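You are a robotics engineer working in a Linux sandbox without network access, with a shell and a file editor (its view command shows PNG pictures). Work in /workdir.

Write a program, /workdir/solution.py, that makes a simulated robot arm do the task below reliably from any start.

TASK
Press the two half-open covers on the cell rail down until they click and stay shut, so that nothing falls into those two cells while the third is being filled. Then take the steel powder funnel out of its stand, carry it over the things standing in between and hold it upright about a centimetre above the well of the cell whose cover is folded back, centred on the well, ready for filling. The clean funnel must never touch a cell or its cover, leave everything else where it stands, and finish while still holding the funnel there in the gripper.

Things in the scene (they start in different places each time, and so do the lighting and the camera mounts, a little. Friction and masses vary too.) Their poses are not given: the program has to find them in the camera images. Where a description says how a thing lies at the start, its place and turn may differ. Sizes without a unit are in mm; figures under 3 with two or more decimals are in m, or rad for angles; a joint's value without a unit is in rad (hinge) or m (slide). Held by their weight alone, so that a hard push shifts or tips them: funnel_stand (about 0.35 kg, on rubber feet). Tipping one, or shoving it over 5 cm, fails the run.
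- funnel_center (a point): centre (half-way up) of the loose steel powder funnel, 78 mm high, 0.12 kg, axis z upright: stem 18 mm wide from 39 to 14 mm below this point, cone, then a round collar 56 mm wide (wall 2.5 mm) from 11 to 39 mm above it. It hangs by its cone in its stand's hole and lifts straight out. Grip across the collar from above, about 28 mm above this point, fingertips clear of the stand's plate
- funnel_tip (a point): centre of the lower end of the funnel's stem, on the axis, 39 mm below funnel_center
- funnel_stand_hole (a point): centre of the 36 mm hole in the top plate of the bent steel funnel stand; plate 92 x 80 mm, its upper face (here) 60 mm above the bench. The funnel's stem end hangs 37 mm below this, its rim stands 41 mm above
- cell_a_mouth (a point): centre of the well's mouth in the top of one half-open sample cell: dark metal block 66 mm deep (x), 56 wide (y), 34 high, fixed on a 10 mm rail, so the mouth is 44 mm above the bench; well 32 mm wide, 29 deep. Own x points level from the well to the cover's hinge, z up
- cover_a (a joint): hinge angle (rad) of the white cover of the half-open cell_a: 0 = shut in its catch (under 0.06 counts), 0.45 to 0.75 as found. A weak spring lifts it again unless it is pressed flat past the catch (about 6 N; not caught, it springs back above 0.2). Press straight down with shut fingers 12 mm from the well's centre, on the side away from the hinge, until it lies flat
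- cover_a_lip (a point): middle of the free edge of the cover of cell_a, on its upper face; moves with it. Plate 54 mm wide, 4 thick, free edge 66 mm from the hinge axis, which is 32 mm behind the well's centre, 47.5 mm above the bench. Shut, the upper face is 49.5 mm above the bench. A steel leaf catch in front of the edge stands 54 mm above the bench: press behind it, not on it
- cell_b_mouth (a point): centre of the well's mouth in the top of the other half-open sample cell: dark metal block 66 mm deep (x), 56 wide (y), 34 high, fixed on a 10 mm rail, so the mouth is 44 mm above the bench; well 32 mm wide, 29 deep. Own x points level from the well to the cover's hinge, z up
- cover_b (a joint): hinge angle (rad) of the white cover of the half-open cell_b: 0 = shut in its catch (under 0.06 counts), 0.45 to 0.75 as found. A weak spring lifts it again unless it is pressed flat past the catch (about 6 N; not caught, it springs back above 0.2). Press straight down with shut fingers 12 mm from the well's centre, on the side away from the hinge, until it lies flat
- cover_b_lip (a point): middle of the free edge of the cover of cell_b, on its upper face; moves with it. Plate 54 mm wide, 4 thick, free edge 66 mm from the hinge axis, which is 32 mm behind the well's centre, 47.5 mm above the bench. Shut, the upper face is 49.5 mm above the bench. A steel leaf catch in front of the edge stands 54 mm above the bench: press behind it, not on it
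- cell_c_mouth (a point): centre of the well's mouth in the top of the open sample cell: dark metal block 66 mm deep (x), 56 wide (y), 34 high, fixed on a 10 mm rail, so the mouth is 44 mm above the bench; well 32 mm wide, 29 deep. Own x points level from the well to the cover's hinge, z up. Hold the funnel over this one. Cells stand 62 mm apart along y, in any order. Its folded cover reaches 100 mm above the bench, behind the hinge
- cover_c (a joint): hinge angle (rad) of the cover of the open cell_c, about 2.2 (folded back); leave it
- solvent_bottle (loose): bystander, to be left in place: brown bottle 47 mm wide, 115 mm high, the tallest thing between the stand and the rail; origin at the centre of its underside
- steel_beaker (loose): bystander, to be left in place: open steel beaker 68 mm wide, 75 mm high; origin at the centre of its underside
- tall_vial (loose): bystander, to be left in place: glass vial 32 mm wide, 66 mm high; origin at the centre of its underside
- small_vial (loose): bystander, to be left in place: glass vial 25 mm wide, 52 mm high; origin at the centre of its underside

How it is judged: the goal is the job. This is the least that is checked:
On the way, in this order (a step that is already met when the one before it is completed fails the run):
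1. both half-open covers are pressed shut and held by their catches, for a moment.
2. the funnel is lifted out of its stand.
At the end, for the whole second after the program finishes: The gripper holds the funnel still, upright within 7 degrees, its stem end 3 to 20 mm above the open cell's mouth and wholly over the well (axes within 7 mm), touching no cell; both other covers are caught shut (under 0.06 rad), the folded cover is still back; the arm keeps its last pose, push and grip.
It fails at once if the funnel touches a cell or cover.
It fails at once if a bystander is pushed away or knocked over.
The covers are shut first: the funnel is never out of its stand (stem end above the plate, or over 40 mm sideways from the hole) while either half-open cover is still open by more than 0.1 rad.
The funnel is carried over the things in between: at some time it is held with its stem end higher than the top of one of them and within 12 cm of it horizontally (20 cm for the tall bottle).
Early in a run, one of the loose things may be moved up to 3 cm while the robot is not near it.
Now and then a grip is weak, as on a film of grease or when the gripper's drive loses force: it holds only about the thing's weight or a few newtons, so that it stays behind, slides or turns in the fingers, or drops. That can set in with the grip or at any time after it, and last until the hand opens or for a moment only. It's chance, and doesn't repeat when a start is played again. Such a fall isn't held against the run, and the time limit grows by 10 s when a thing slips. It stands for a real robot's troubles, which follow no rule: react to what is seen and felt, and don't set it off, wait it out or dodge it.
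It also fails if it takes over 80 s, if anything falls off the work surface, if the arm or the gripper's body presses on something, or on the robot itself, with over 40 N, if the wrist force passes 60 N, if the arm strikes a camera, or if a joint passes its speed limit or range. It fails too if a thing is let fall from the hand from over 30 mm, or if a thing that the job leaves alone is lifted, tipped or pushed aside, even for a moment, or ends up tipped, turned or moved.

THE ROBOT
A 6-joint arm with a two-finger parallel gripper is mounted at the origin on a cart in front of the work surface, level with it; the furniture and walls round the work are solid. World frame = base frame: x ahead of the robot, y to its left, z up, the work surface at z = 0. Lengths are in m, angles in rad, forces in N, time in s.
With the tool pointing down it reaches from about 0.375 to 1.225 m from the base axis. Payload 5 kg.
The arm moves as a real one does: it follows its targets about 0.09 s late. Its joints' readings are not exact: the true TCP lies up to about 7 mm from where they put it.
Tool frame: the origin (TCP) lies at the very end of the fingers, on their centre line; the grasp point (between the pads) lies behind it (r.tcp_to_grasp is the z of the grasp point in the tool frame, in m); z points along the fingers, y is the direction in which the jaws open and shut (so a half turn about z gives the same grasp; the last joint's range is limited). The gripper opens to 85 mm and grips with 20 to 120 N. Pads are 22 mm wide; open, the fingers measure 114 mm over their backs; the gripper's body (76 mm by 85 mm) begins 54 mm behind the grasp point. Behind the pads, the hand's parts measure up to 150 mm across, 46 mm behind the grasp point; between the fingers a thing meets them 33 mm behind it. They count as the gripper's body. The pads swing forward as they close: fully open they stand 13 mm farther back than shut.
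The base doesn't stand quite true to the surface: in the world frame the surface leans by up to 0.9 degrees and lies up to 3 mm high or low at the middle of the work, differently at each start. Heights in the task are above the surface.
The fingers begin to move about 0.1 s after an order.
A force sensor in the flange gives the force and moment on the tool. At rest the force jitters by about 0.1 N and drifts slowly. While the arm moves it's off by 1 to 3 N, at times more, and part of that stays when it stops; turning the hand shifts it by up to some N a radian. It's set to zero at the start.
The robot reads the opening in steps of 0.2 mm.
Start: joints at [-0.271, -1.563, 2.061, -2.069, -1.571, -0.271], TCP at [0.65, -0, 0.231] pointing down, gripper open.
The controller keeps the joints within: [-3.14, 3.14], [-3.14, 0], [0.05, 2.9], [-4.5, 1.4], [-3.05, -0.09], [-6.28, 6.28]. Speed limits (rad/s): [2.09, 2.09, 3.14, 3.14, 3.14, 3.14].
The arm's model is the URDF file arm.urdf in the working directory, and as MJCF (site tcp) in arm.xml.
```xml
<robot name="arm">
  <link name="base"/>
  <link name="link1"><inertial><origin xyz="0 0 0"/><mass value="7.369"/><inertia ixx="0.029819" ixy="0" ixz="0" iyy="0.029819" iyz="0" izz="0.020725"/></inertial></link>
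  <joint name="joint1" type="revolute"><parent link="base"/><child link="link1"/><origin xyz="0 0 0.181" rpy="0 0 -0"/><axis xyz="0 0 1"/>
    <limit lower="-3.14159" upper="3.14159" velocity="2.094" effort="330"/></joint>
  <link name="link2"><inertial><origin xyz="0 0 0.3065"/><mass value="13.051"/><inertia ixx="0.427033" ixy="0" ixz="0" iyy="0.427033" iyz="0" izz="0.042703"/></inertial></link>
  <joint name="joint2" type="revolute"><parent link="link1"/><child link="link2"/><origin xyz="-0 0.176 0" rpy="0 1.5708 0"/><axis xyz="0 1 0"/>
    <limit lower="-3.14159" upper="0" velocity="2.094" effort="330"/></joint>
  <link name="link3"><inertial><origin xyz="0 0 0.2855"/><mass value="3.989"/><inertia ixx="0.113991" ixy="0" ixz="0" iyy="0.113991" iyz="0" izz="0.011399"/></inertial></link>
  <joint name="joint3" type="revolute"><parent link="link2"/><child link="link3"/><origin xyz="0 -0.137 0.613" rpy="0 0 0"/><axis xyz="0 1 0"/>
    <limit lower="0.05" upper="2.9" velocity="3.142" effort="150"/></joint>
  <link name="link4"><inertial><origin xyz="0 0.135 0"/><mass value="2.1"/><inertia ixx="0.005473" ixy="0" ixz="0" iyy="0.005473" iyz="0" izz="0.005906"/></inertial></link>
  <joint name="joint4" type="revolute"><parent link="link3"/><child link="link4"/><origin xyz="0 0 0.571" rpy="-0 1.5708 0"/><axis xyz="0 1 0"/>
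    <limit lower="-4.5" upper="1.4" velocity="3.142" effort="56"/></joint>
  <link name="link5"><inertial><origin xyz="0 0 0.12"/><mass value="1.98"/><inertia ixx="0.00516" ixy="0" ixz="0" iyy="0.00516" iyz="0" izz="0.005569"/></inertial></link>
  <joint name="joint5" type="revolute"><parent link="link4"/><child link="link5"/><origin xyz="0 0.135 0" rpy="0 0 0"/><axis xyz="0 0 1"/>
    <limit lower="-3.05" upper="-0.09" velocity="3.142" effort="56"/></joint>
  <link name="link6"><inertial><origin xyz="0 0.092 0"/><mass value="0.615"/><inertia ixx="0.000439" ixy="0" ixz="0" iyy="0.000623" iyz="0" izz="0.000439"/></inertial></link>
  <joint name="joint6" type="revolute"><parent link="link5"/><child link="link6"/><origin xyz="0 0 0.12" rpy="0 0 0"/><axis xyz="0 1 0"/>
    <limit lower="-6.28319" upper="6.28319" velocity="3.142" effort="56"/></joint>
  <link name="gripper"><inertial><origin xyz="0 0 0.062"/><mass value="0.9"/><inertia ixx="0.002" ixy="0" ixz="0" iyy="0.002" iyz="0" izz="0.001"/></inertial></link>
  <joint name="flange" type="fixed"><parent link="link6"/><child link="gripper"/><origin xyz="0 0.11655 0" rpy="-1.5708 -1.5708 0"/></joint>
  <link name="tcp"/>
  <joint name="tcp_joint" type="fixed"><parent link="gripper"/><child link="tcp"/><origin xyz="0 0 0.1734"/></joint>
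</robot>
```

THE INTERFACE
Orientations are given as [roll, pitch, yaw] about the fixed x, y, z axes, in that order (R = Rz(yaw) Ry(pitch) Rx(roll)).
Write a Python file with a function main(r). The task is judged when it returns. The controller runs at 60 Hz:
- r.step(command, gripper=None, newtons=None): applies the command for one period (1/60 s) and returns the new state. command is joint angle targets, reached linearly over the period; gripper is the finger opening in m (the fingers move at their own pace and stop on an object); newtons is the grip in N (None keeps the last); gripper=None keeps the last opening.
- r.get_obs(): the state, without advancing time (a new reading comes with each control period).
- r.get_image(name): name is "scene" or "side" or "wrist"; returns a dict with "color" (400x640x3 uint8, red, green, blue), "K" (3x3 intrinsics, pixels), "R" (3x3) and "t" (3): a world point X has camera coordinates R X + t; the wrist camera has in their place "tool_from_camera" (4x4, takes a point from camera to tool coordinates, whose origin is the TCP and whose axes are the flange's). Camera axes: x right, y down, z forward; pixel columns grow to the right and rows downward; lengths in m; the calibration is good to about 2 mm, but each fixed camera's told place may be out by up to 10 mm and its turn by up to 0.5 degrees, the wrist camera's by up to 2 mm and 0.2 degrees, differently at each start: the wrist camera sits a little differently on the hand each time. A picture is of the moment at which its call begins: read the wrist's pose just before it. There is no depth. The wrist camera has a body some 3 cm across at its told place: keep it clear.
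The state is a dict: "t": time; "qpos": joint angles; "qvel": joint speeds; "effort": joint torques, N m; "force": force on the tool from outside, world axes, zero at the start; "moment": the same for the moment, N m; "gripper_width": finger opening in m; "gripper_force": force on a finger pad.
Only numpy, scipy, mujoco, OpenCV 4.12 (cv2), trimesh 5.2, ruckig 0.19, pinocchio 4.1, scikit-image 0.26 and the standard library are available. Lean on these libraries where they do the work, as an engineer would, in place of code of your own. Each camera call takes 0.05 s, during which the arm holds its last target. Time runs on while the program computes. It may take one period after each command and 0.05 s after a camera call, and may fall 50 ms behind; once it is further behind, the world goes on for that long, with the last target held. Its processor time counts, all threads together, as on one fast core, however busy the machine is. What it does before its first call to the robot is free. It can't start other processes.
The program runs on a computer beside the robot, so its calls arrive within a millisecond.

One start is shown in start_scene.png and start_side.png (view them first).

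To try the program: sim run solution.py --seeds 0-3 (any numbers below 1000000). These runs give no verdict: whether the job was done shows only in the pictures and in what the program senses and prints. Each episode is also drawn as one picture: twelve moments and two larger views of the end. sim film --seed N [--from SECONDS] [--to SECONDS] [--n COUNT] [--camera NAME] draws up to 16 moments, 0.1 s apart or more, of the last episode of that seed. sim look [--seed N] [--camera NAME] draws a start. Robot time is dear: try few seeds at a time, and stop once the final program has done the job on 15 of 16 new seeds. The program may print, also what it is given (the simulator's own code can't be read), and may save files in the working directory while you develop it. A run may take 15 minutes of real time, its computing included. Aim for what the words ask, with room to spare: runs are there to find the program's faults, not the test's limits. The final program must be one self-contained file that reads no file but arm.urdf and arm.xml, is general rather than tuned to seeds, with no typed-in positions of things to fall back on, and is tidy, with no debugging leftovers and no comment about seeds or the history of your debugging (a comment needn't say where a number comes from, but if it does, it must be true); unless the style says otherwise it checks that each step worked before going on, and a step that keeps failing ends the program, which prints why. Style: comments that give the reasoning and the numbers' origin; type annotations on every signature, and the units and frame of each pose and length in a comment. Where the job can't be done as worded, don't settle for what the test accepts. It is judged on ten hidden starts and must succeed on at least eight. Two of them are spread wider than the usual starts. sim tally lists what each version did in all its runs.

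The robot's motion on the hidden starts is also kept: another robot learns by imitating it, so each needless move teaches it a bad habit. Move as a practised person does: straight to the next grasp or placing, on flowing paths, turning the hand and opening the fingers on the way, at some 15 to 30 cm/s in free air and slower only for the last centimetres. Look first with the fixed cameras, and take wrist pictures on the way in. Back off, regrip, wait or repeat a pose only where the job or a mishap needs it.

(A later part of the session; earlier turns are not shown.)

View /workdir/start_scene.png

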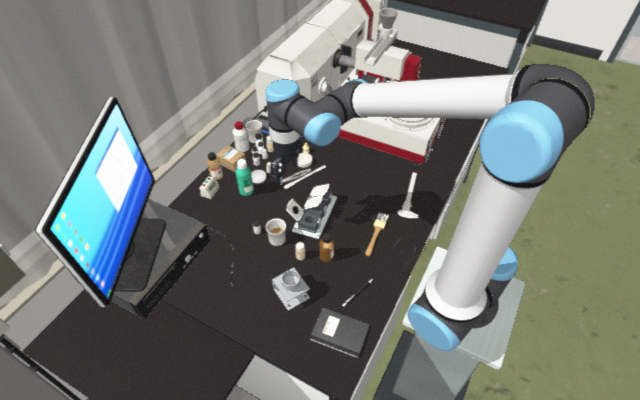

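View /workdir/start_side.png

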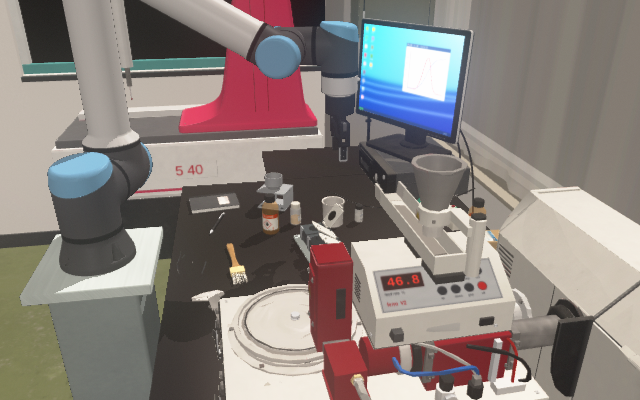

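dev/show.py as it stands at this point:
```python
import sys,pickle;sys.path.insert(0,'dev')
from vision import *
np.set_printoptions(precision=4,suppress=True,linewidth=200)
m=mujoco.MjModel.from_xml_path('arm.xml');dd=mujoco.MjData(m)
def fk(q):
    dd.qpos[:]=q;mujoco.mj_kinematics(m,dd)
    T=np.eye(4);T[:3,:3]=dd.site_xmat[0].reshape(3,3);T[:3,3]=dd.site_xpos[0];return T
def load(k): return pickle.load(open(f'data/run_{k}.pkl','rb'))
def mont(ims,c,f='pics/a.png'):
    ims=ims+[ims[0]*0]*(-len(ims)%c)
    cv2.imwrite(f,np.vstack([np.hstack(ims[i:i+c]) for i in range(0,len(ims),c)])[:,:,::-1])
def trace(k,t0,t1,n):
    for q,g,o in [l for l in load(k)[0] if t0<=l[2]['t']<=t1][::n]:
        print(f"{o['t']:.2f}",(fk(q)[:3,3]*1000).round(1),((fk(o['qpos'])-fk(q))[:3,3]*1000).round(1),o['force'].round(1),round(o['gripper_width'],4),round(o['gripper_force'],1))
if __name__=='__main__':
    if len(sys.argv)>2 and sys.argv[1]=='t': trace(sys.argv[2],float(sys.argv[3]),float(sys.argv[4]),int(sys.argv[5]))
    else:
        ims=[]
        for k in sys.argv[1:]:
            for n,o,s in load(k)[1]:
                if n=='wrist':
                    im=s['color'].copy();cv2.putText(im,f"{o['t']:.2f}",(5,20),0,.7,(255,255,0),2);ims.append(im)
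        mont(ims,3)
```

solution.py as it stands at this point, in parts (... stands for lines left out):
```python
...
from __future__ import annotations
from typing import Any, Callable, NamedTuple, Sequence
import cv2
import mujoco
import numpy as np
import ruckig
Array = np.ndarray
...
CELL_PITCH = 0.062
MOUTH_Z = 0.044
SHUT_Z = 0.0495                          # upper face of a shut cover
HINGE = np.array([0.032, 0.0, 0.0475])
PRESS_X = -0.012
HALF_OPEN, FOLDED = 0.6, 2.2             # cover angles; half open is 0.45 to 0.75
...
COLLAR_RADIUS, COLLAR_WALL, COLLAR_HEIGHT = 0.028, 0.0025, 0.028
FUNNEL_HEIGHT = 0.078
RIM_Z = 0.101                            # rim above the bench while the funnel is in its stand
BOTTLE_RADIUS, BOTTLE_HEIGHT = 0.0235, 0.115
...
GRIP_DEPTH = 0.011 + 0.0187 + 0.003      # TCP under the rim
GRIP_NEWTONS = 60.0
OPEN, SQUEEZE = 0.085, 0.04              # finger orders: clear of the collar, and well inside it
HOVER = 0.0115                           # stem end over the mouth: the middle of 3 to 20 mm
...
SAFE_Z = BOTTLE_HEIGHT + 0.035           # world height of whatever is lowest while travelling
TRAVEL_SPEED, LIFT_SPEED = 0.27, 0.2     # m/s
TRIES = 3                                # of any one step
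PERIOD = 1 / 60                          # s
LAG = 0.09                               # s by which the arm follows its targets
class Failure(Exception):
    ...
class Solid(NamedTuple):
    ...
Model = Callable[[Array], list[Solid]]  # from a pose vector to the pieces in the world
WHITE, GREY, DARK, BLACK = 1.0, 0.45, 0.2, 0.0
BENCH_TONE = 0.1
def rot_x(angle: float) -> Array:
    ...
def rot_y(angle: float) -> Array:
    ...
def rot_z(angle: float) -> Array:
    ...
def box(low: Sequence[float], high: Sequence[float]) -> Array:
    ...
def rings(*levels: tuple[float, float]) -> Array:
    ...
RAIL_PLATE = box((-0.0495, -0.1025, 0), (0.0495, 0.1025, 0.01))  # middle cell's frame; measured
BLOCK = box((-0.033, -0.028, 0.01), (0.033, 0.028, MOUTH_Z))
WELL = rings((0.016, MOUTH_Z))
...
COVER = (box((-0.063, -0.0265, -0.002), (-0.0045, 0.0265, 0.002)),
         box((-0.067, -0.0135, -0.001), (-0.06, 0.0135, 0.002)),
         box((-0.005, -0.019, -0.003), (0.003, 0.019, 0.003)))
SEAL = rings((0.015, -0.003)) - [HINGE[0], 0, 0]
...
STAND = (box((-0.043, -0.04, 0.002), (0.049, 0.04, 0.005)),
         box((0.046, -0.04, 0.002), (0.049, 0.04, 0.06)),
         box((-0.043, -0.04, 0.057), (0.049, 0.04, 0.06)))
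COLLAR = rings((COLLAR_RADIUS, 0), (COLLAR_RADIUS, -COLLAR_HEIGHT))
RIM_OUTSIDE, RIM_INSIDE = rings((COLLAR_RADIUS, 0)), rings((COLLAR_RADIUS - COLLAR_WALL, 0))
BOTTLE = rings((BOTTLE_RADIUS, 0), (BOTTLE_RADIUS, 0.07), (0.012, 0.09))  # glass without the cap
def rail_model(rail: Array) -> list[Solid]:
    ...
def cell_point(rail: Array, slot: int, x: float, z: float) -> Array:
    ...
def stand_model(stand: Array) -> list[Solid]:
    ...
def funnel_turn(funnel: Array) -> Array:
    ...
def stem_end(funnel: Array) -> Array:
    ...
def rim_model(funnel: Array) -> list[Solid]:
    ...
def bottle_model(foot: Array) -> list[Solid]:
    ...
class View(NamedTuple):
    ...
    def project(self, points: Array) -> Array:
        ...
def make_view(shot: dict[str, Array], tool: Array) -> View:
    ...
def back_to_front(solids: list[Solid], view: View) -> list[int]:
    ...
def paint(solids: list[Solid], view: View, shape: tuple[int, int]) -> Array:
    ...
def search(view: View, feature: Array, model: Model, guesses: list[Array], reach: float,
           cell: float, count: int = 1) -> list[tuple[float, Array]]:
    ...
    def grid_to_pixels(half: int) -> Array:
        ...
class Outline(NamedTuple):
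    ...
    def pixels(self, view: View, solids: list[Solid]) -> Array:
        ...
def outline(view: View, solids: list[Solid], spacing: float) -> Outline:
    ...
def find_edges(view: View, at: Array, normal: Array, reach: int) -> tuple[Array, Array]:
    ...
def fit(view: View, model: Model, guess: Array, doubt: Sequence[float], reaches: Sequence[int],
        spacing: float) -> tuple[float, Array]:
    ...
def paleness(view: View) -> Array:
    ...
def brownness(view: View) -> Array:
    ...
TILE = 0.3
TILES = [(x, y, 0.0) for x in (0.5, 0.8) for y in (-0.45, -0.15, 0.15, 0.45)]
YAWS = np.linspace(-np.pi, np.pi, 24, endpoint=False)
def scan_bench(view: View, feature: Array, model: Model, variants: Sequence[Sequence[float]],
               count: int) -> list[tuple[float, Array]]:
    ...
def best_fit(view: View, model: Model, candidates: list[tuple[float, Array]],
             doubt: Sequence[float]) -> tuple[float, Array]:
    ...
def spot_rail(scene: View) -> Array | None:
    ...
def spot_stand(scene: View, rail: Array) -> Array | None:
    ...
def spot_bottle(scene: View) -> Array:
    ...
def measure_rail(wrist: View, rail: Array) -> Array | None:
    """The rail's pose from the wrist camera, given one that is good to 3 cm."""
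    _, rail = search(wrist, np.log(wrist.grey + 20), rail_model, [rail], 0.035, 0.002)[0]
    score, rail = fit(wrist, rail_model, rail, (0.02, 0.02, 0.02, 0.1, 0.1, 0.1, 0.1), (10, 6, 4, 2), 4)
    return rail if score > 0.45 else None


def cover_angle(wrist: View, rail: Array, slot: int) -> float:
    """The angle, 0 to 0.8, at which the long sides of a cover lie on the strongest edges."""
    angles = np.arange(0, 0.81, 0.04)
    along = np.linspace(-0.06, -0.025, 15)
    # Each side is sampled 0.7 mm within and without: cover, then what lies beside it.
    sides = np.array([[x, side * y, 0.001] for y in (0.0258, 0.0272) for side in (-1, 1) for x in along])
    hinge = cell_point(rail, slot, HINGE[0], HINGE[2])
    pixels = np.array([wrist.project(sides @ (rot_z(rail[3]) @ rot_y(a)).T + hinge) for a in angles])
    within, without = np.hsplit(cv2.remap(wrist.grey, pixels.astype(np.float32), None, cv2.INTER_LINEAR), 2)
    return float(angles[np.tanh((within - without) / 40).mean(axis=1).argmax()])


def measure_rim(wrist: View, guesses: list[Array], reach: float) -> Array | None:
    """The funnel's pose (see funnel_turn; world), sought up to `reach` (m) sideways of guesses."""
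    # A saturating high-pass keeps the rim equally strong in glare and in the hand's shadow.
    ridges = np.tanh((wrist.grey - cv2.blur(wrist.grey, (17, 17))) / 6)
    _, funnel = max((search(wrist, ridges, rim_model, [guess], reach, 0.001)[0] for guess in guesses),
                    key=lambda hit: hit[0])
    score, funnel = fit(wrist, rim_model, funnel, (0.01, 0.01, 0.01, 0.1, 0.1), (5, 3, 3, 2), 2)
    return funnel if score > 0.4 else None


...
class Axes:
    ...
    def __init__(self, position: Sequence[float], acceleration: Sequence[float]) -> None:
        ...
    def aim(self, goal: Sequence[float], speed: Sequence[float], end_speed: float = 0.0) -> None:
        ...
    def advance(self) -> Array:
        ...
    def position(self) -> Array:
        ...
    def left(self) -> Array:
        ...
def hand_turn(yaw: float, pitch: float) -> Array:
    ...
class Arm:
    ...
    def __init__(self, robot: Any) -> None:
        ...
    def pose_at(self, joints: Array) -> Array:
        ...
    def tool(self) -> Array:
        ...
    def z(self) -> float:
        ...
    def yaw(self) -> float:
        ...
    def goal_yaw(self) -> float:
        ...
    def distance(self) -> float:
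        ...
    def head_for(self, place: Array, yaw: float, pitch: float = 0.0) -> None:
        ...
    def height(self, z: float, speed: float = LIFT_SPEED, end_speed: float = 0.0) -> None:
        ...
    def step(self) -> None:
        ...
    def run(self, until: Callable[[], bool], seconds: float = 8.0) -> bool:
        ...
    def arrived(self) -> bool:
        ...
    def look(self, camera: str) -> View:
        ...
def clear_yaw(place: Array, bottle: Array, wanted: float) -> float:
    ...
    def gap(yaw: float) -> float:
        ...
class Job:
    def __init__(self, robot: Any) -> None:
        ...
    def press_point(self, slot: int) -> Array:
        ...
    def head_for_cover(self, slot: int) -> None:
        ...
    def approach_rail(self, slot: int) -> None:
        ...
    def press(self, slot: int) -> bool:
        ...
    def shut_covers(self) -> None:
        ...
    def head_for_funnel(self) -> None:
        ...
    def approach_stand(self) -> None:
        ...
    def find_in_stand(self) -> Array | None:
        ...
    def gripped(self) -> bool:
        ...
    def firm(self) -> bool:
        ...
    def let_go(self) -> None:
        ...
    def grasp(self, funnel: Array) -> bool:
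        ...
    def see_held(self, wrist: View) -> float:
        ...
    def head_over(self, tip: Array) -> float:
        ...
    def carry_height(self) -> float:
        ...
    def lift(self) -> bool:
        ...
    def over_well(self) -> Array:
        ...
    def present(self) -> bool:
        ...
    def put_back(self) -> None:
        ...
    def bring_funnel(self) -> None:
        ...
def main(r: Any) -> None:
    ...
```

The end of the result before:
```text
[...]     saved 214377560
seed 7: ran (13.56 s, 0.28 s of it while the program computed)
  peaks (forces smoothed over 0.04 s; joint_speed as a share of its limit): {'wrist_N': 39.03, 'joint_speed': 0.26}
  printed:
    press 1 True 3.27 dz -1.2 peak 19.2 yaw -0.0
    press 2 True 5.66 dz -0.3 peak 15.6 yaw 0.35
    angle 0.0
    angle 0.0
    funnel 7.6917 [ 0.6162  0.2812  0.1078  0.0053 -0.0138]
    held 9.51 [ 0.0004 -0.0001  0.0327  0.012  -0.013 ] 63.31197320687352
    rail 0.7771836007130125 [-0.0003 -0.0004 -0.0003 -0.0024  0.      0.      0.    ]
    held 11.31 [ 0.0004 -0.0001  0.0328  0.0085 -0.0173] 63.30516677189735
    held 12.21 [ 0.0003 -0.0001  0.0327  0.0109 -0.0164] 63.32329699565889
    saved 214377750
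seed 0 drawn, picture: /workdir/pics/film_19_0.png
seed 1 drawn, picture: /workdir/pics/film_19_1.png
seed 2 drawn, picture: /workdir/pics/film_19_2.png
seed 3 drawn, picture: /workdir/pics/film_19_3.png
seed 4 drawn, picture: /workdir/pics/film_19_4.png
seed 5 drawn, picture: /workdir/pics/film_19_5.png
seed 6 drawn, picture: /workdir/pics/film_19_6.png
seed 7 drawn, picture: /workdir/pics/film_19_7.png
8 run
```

```bash
cd /workdir; cat > dev/t7.py <<'E'
from show import *
ims=[]
for k in sys.argv[1:]:
    n,o,s=[x for x in load(k)[1] if x[0]=='wrist'][1];print(o['t'],o['qvel']);ims.append(cv2.resize(s['color'],None,fx=1.5,fy=1.5))
mont(ims,2)
E
python dev/t7.py 214335446 214333268 214377750 214365676; python dev/show.py t 214377750 2.4 3.5 1
```

View /workdir/pics/a.png

```text
6.9667 [ 0.0872 -0.1586 -0.1684  0.3198  0.0001  0.0878]
6.2417 [ 0.0292 -0.2014 -0.1141  0.3085 -0.0016  0.0306]
6.3917 [ 0.0538 -0.1871 -0.1623  0.3428 -0.0004  0.0538]
6.45 [ 0.0361 -0.1667 -0.182   0.3417  0.0017  0.037 ]
2.41 [470.5 -57.3  61.8] [-0.2  0.1  1.7] [-0.2  0.9  0.2] 0.0 0.3
2.42 [470.5 -57.3  61.6] [-0.2  0.1  1.4] [-0.9  0.4  0.7] 0.0 0.3
2.44 [470.5 -57.3  61.3] [-0.2  0.1  1.3] [-0.3  0.4  1.3] 0.0 0.3
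2.46 [470.5 -57.3  61.1] [-0.2  0.1  1.2] [-0.2  0.3  1.2] 0.0 0.3
2.48 [470.5 -57.3  60.9] [-0.1  0.1  1.1] [-0.5  0.3  1.2] 0.0 0.3
2.49 [470.5 -57.3  60.6] [-0.1  0.   1.1] [0.9 0.4 0.9] 0.0 0.3
2.51 [470.5 -57.3  60.4] [-0.1  0.   1.1] [-0.3  0.5  1.4] 0.0 0.3
2.52 [470.5 -57.3  60.2] [-0.1  0.   1.1] [-1.   0.4  1.5] 0.0 0.3
2.54 [470.5 -57.3  59.9] [-0.1  0.   1.1] [-0.5  0.5  1.7] 0.0 0.3
2.56 [470.5 -57.3  59.7] [-0.1  0.   1.1] [-0.7  0.7  1.1] 0.0 0.3
2.58 [470.5 -57.3  59.5] [-0.   0.   1.1] [-1.5  0.4  1.4] 0.0 0.3
2.59 [470.5 -57.3  59.2] [-0.   0.   1.1] [-1.1  0.2  1.2] 0.0 0.3
2.61 [470.5 -57.3  59. ] [-0.   0.   1.1] [-0.9  0.3  1.5] 0.0 0.3
2.62 [470.5 -57.3  58.8] [-0.   0.   1.1] [-0.5  0.5  1.4] 0.0 0.3
2.64 [470.5 -57.3  58.5] [-0.   0.   1.1] [-0.3  0.7  1. ] 0.0 0.3
2.66 [470.5 -57.3  58.3] [-0.   0.   1.2] [-0.7  0.6  1.6] 0.0 0.3
2.67 [470.5 -57.3  58.1] [-0.  -0.   1.1] [-0.7  0.4  1.6] 0.0 0.3
2.69 [470.5 -57.3  57.8] [-0.  -0.   1.1] [-0.1  0.1  1.6] 0.0 0.3
2.71 [470.5 -57.3  57.6] [ 0.  -0.   1.2] [0.1 0.3 1.8] 0.0 0.3
2.73 [470.5 -57.3  57.4] [-0.   0.   1.2] [0.6 0.2 1.5] 0.0 0.3
2.74 [470.5 -57.3  57.1] [-0.   0.   1.1] [0.9 0.7 1.5] 0.0 0.3
2.76 [470.5 -57.3  56.9] [-0.  -0.   1.2] [0.2 0.1 1.3] 0.0 0.3
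2.77 [470.5 -57.3  56.7] [-0.   0.   1.2] [0.1 0.5 1.6] 0.0 0.3
2.79 [470.5 -57.3  56.4] [-0.   0.   1.2] [-0.2  0.7  1.8] 0.0 0.3
2.81 [470.5 -57.3  56.2] [-0.   0.   1.2] [-0.3  0.4  1.4] 0.0 0.4
2.83 [470.5 -57.3  56. ] [-0.  -0.   1.2] [-0.4  0.5  2.6] 0.0 0.9
2.84 [470.5 -57.3  55.7] [ 0.  -0.   1.2] [-1.8  0.8  6.7] 0.0 2.9
2.86 [470.5 -57.3  55.5] [ 0.  -0.   1.2] [-4.1  1.8 11.9] -0.0 5.2
2.88 [470.5 -57.3  55.3] [ 0.1 -0.1  1.2] [-7.   2.7 16.9] -0.0 7.6
2.89 [470.5 -57.3  55. ] [ 0.1 -0.1  1.3] [-8.9  2.9 19.2] -0.0 8.4
2.91 [470.5 -57.3  54.8] [ 0.1 -0.1  1.3] [-8.6  2.3 14.6] -0.0 6.5
2.92 [470.5 -57.3  54.6] [ 0.  -0.1  1.3] [-7.9  1.2 13. ] -0.0 5.6
2.94 [470.5 -57.3  54.3] [ 0.  -0.1  1.3] [-1.5  1.1  3. ] 0.0 1.2
2.96 [470.5 -57.3  54.1] [-0.  -0.   1.2] [-0.   0.5  1.6] 0.0 0.6
2.98 [470.5 -57.3  53.9] [-0.  -0.   1.2] [-1.7  0.8  3.6] 0.0 1.5
2.99 [470.5 -57.3  53.6] [-0.   0.   1.2] [-2.6  0.6  6.7] 0.0 2.8
3.01 [470.5 -57.3  53.4] [ 0.  -0.   1.2] [-3.7 -0.4  6.5] 0.0 2.8
3.02 [470.5 -57.3  53.2] [-0.  -0.   1.2] [-3.4  0.4  5.8] 0.0 2.5
3.04 [470.5 -57.3  52.9] [-0.  -0.   1.2] [-2.6  0.6  4.7] 0.0 1.9
3.06 [470.5 -57.3  52.7] [-0.1  0.   1.2] [-2.3 -0.1  3.6] 0.0 1.5
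3.08 [470.5 -57.3  52.5] [-0.1  0.   1.2] [-1.7 -0.2  2.2] 0.0 1.2
3.09 [470.5 -57.3  52.2] [-0.1  0.   1.2] [-1.4 -0.1  2. ] 0.0 1.0
3.11 [470.5 -57.3  52. ] [-0.1  0.   1.2] [-0.9 -0.4  1.8] 0.0 0.8
3.12 [470.5 -57.3  51.8] [-0.1  0.   1.2] [-1.1 -0.2  1.4] 0.0 0.7
3.14 [470.5 -57.3  51.5] [-0.   0.   1.2] [-0.5  0.2  1.1] 0.0 0.6
3.16 [470.5 -57.3  51.3] [-0.   0.   1.1] [-0.6 -0.2  0.5] 0.0 0.4
3.17 [470.5 -57.3  51.1] [-0.   0.   1.1] [ 1.  -0.2  0.1] 0.0 0.0
3.19 [470.5 -57.3  50.8] [-0.   0.   1.2] [ 0.3 -0.3  0.3] 0.0 0.0
3.21 [470.5 -57.3  50.6] [-0.   0.   1.2] [ 0.9 -0.6  0.1] 0.0 0.0
3.23 [470.5 -57.3  50.4] [-0.   0.   1.2] [-0.  -0.4  1.5] 0.0 0.5
3.24 [470.5 -57.3  50.1] [ 0.  -0.   1.2] [-1.4  0.1  5.5] 0.0 2.6
3.26 [470.5 -57.3  49.9] [ 0.  -0.   1.2] [-3.9  0.6  9.7] 0.0 4.8
3.27 [470.5 -57.3  49.7] [ 0.1 -0.   1.2] [-5.8  1.3 13.9] 0.0 7.0
3.29 [470.5 -57.3  49.4] [ 0.1 -0.1  1.3] [-8.5  2.  18.3] 0.0 9.1
3.31 [470.5 -57.3  49.3] [ 0.1 -0.1  1.3] [-10.6   3.4  22.8] 0.0 11.2
3.33 [470.5 -57.3  49.1] [ 0.1 -0.1  1.2] [-12.6   4.   26.7] 0.0 13.3
3.34 [470.5 -57.3  49.1] [ 0.1 -0.1  1.1] [-14.5   4.7  30.1] 0.0 15.3
3.36 [470.5 -57.3  49.3] [ 0.2 -0.2  0.8] [-16.6   5.2  34. ] 0.0 17.1
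3.38 [470.5 -57.3  49.6] [ 0.2 -0.2  0.3] [-17.7   5.4  37. ] 0.0 18.5
3.39 [470.5 -57.3  50.1] [ 0.2 -0.2 -0.3] [-18.8   5.7  38.1] 0.0 19.3
3.41 [470.5 -57.3  50.9] [ 0.2 -0.2 -1. ] [-18.5   5.9  37.5] 0.0 19.0
3.42 [470.5 -57.3  51.9] [ 0.1 -0.2 -1.9] [-17.4   5.7  35.3] 0.0 17.8
3.44 [470.5 -57.3  53.1] [ 0.1 -0.2 -2.9] [-15.2   5.4  29.9] 0.0 15.1
3.46 [470.5 -57.3  54.5] [ 0.1 -0.1 -3.9] [-11.    3.9  20.9] 0.0 10.9
3.48 [470.5 -57.3  56.2] [ 0.  -0.1 -5.1] [-4.9  1.9  9.2] 0.0 5.1
3.49 [470.5 -57.3  58.1] [-0.  -0.  -6.2] [ 0.3 -0.5 -0.8] 0.0 0.0
```

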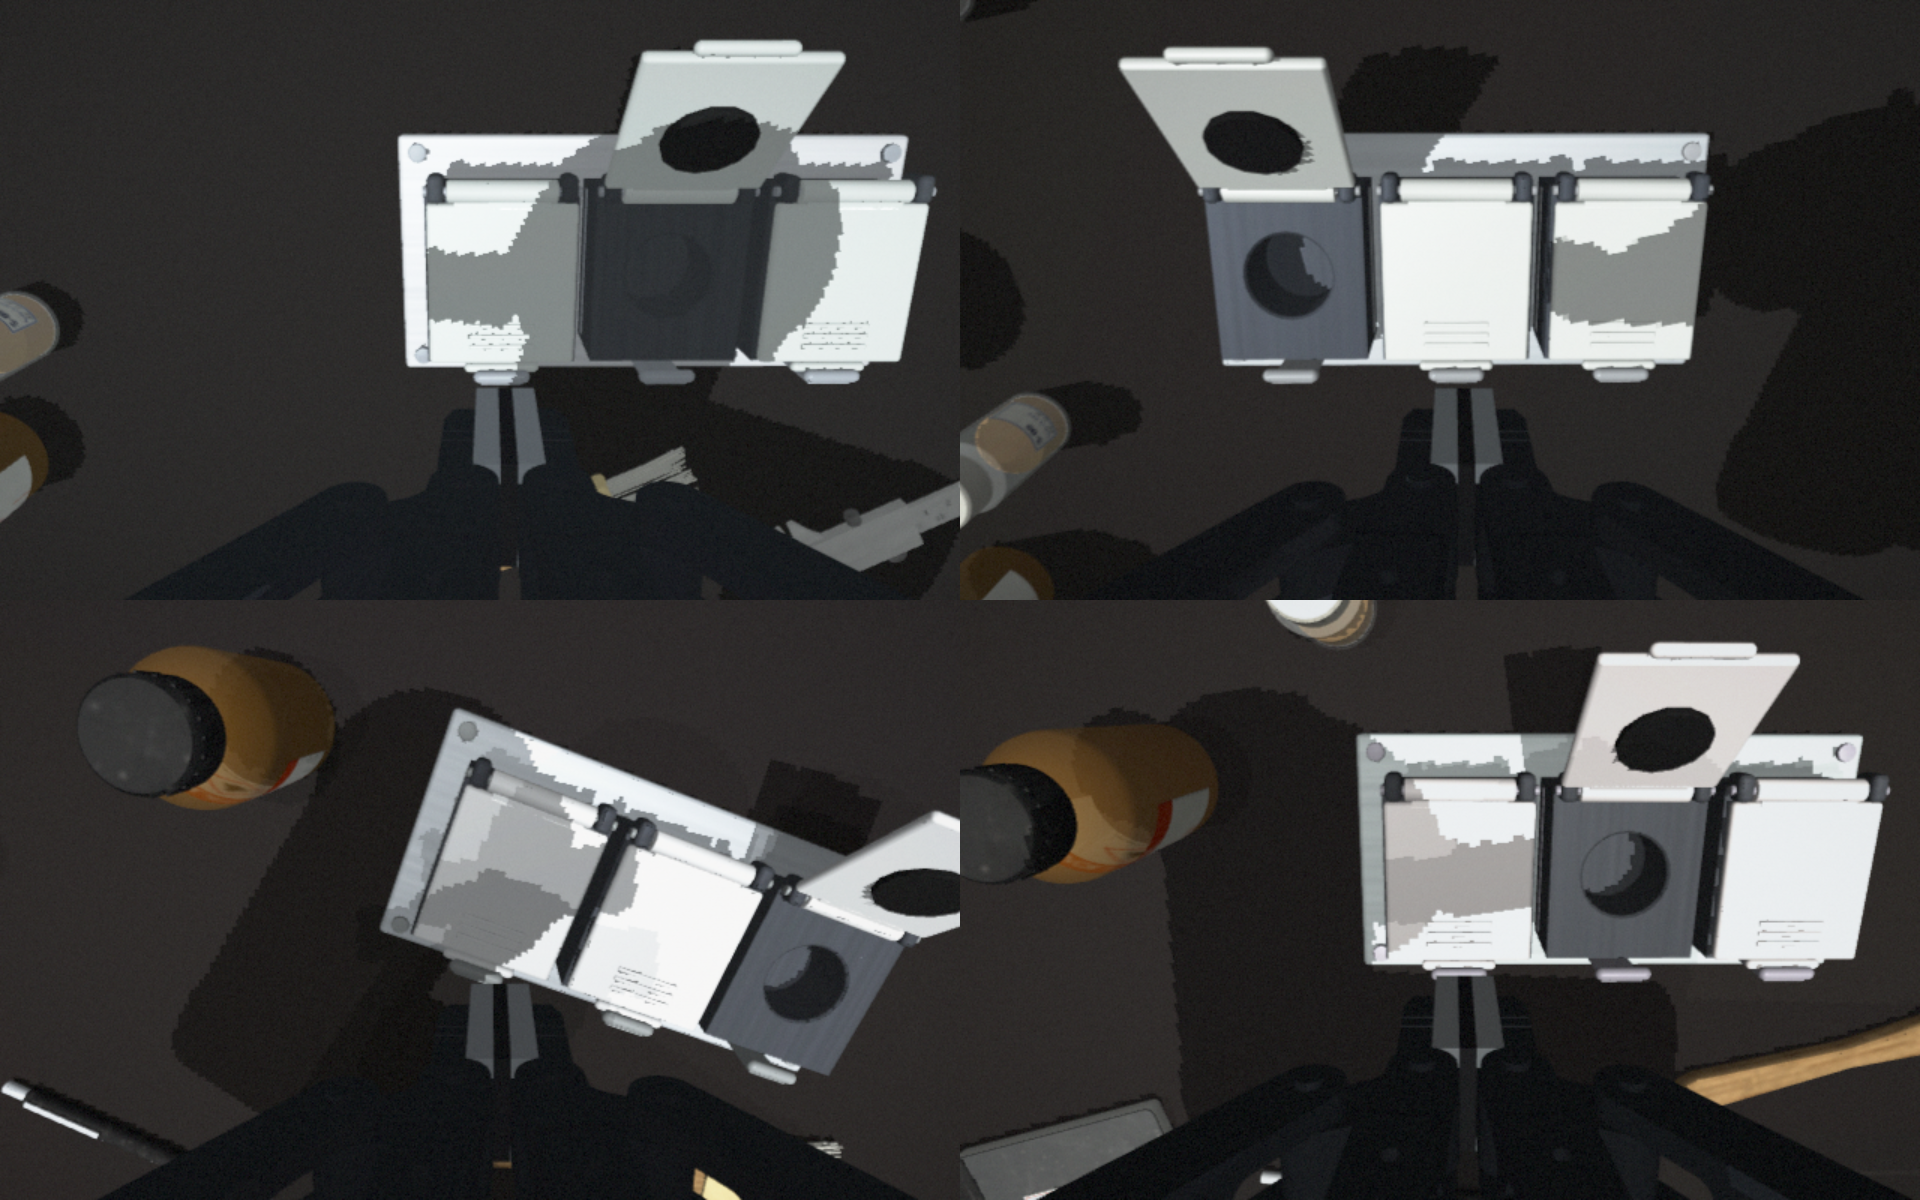

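```bash
cd /workdir; python - <<'E'
s=open('solution.py').read()
a=s.index("def cover_angle(");b=s.index("def measure_rim(")
s=s[:a]+'''def cover_openness(wrist: View, rail: Array, slot: int) -> float:
    """How much better (-1 to 1) a cover's long sides show where they would be open than shut.

    A side may stand against the white rail as no more than a thin line, so edges of either sign
    count; and as other things have edges too, the fainter of the two sides decides.
    """
    angles = np.arange(0, 0.81, 0.04)
    across = np.linspace(-0.001, 0.001, 5)
    sides = np.array([[x, side * 0.0268 + dy, 0.001]
                      for side in (-1, 1) for x in np.linspace(-0.06, -0.03, 12) for dy in across])
    hinge = cell_point(rail, slot, HINGE[0], HINGE[2])
    pixels = np.array([wrist.project(sides @ (rot_z(rail[3]) @ rot_y(a)).T + hinge) for a in angles])
    grey = cv2.remap(wrist.grey, pixels.astype(np.float32), None, cv2.INTER_LINEAR)
    contrast = np.ptp(grey.reshape(len(angles), 2, -1, len(across)), axis=3)
    evidence = np.tanh(contrast / 30).mean(axis=2).min(axis=1)
    # A cover that is not caught springs back above 0.2 rad.
    return float(evidence[angles > 0.19].max() - evidence[angles < 0.06].max())


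'''+s[b:]
open('solution.py','w').write(s)
E
cat > dev/t8.py <<'E'
import sys,glob;sys.path.insert(0,'.')
import solution as S, numpy as np
from show import load,fk
for f in sorted(glob.glob('data/run_2143*')):
    sh=load(f[9:-4])[1];V=[S.make_view(s,fk(o['qpos'])) for n,o,s in sh]
    rail=S.measure_rail(V[1],S.spot_rail(V[0]));sl=[i for i in range(3) if rail[4+i]<1.5]
    print(f,[[round(S.cover_openness(v,rail,s),2) for s in sl] for v in V[1:3]])
E
python dev/t8.py
```

```text
data/run_214333268.pkl [[0.94, 0.97], [-0.78, -0.13]]
data/run_214335446.pkl [[0.43, 0.89], [-0.7, -0.04]]
data/run_214344691.pkl [[0.71, 0.92], [-0.88, -0.17]]
data/run_214345108.pkl [[0.31, 0.89], [-0.81, -0.2]]
data/run_214365676.pkl [[0.55, 0.87], [-0.82, -0.04]]
data/run_214366830.pkl [[0.73, 0.97], [-0.89, -0.07]]
data/run_214377560.pkl [[0.63, 0.89], [-0.82, -0.1]]
data/run_214377750.pkl [[0.4, 0.95], [-0.65, -0.1]]
```

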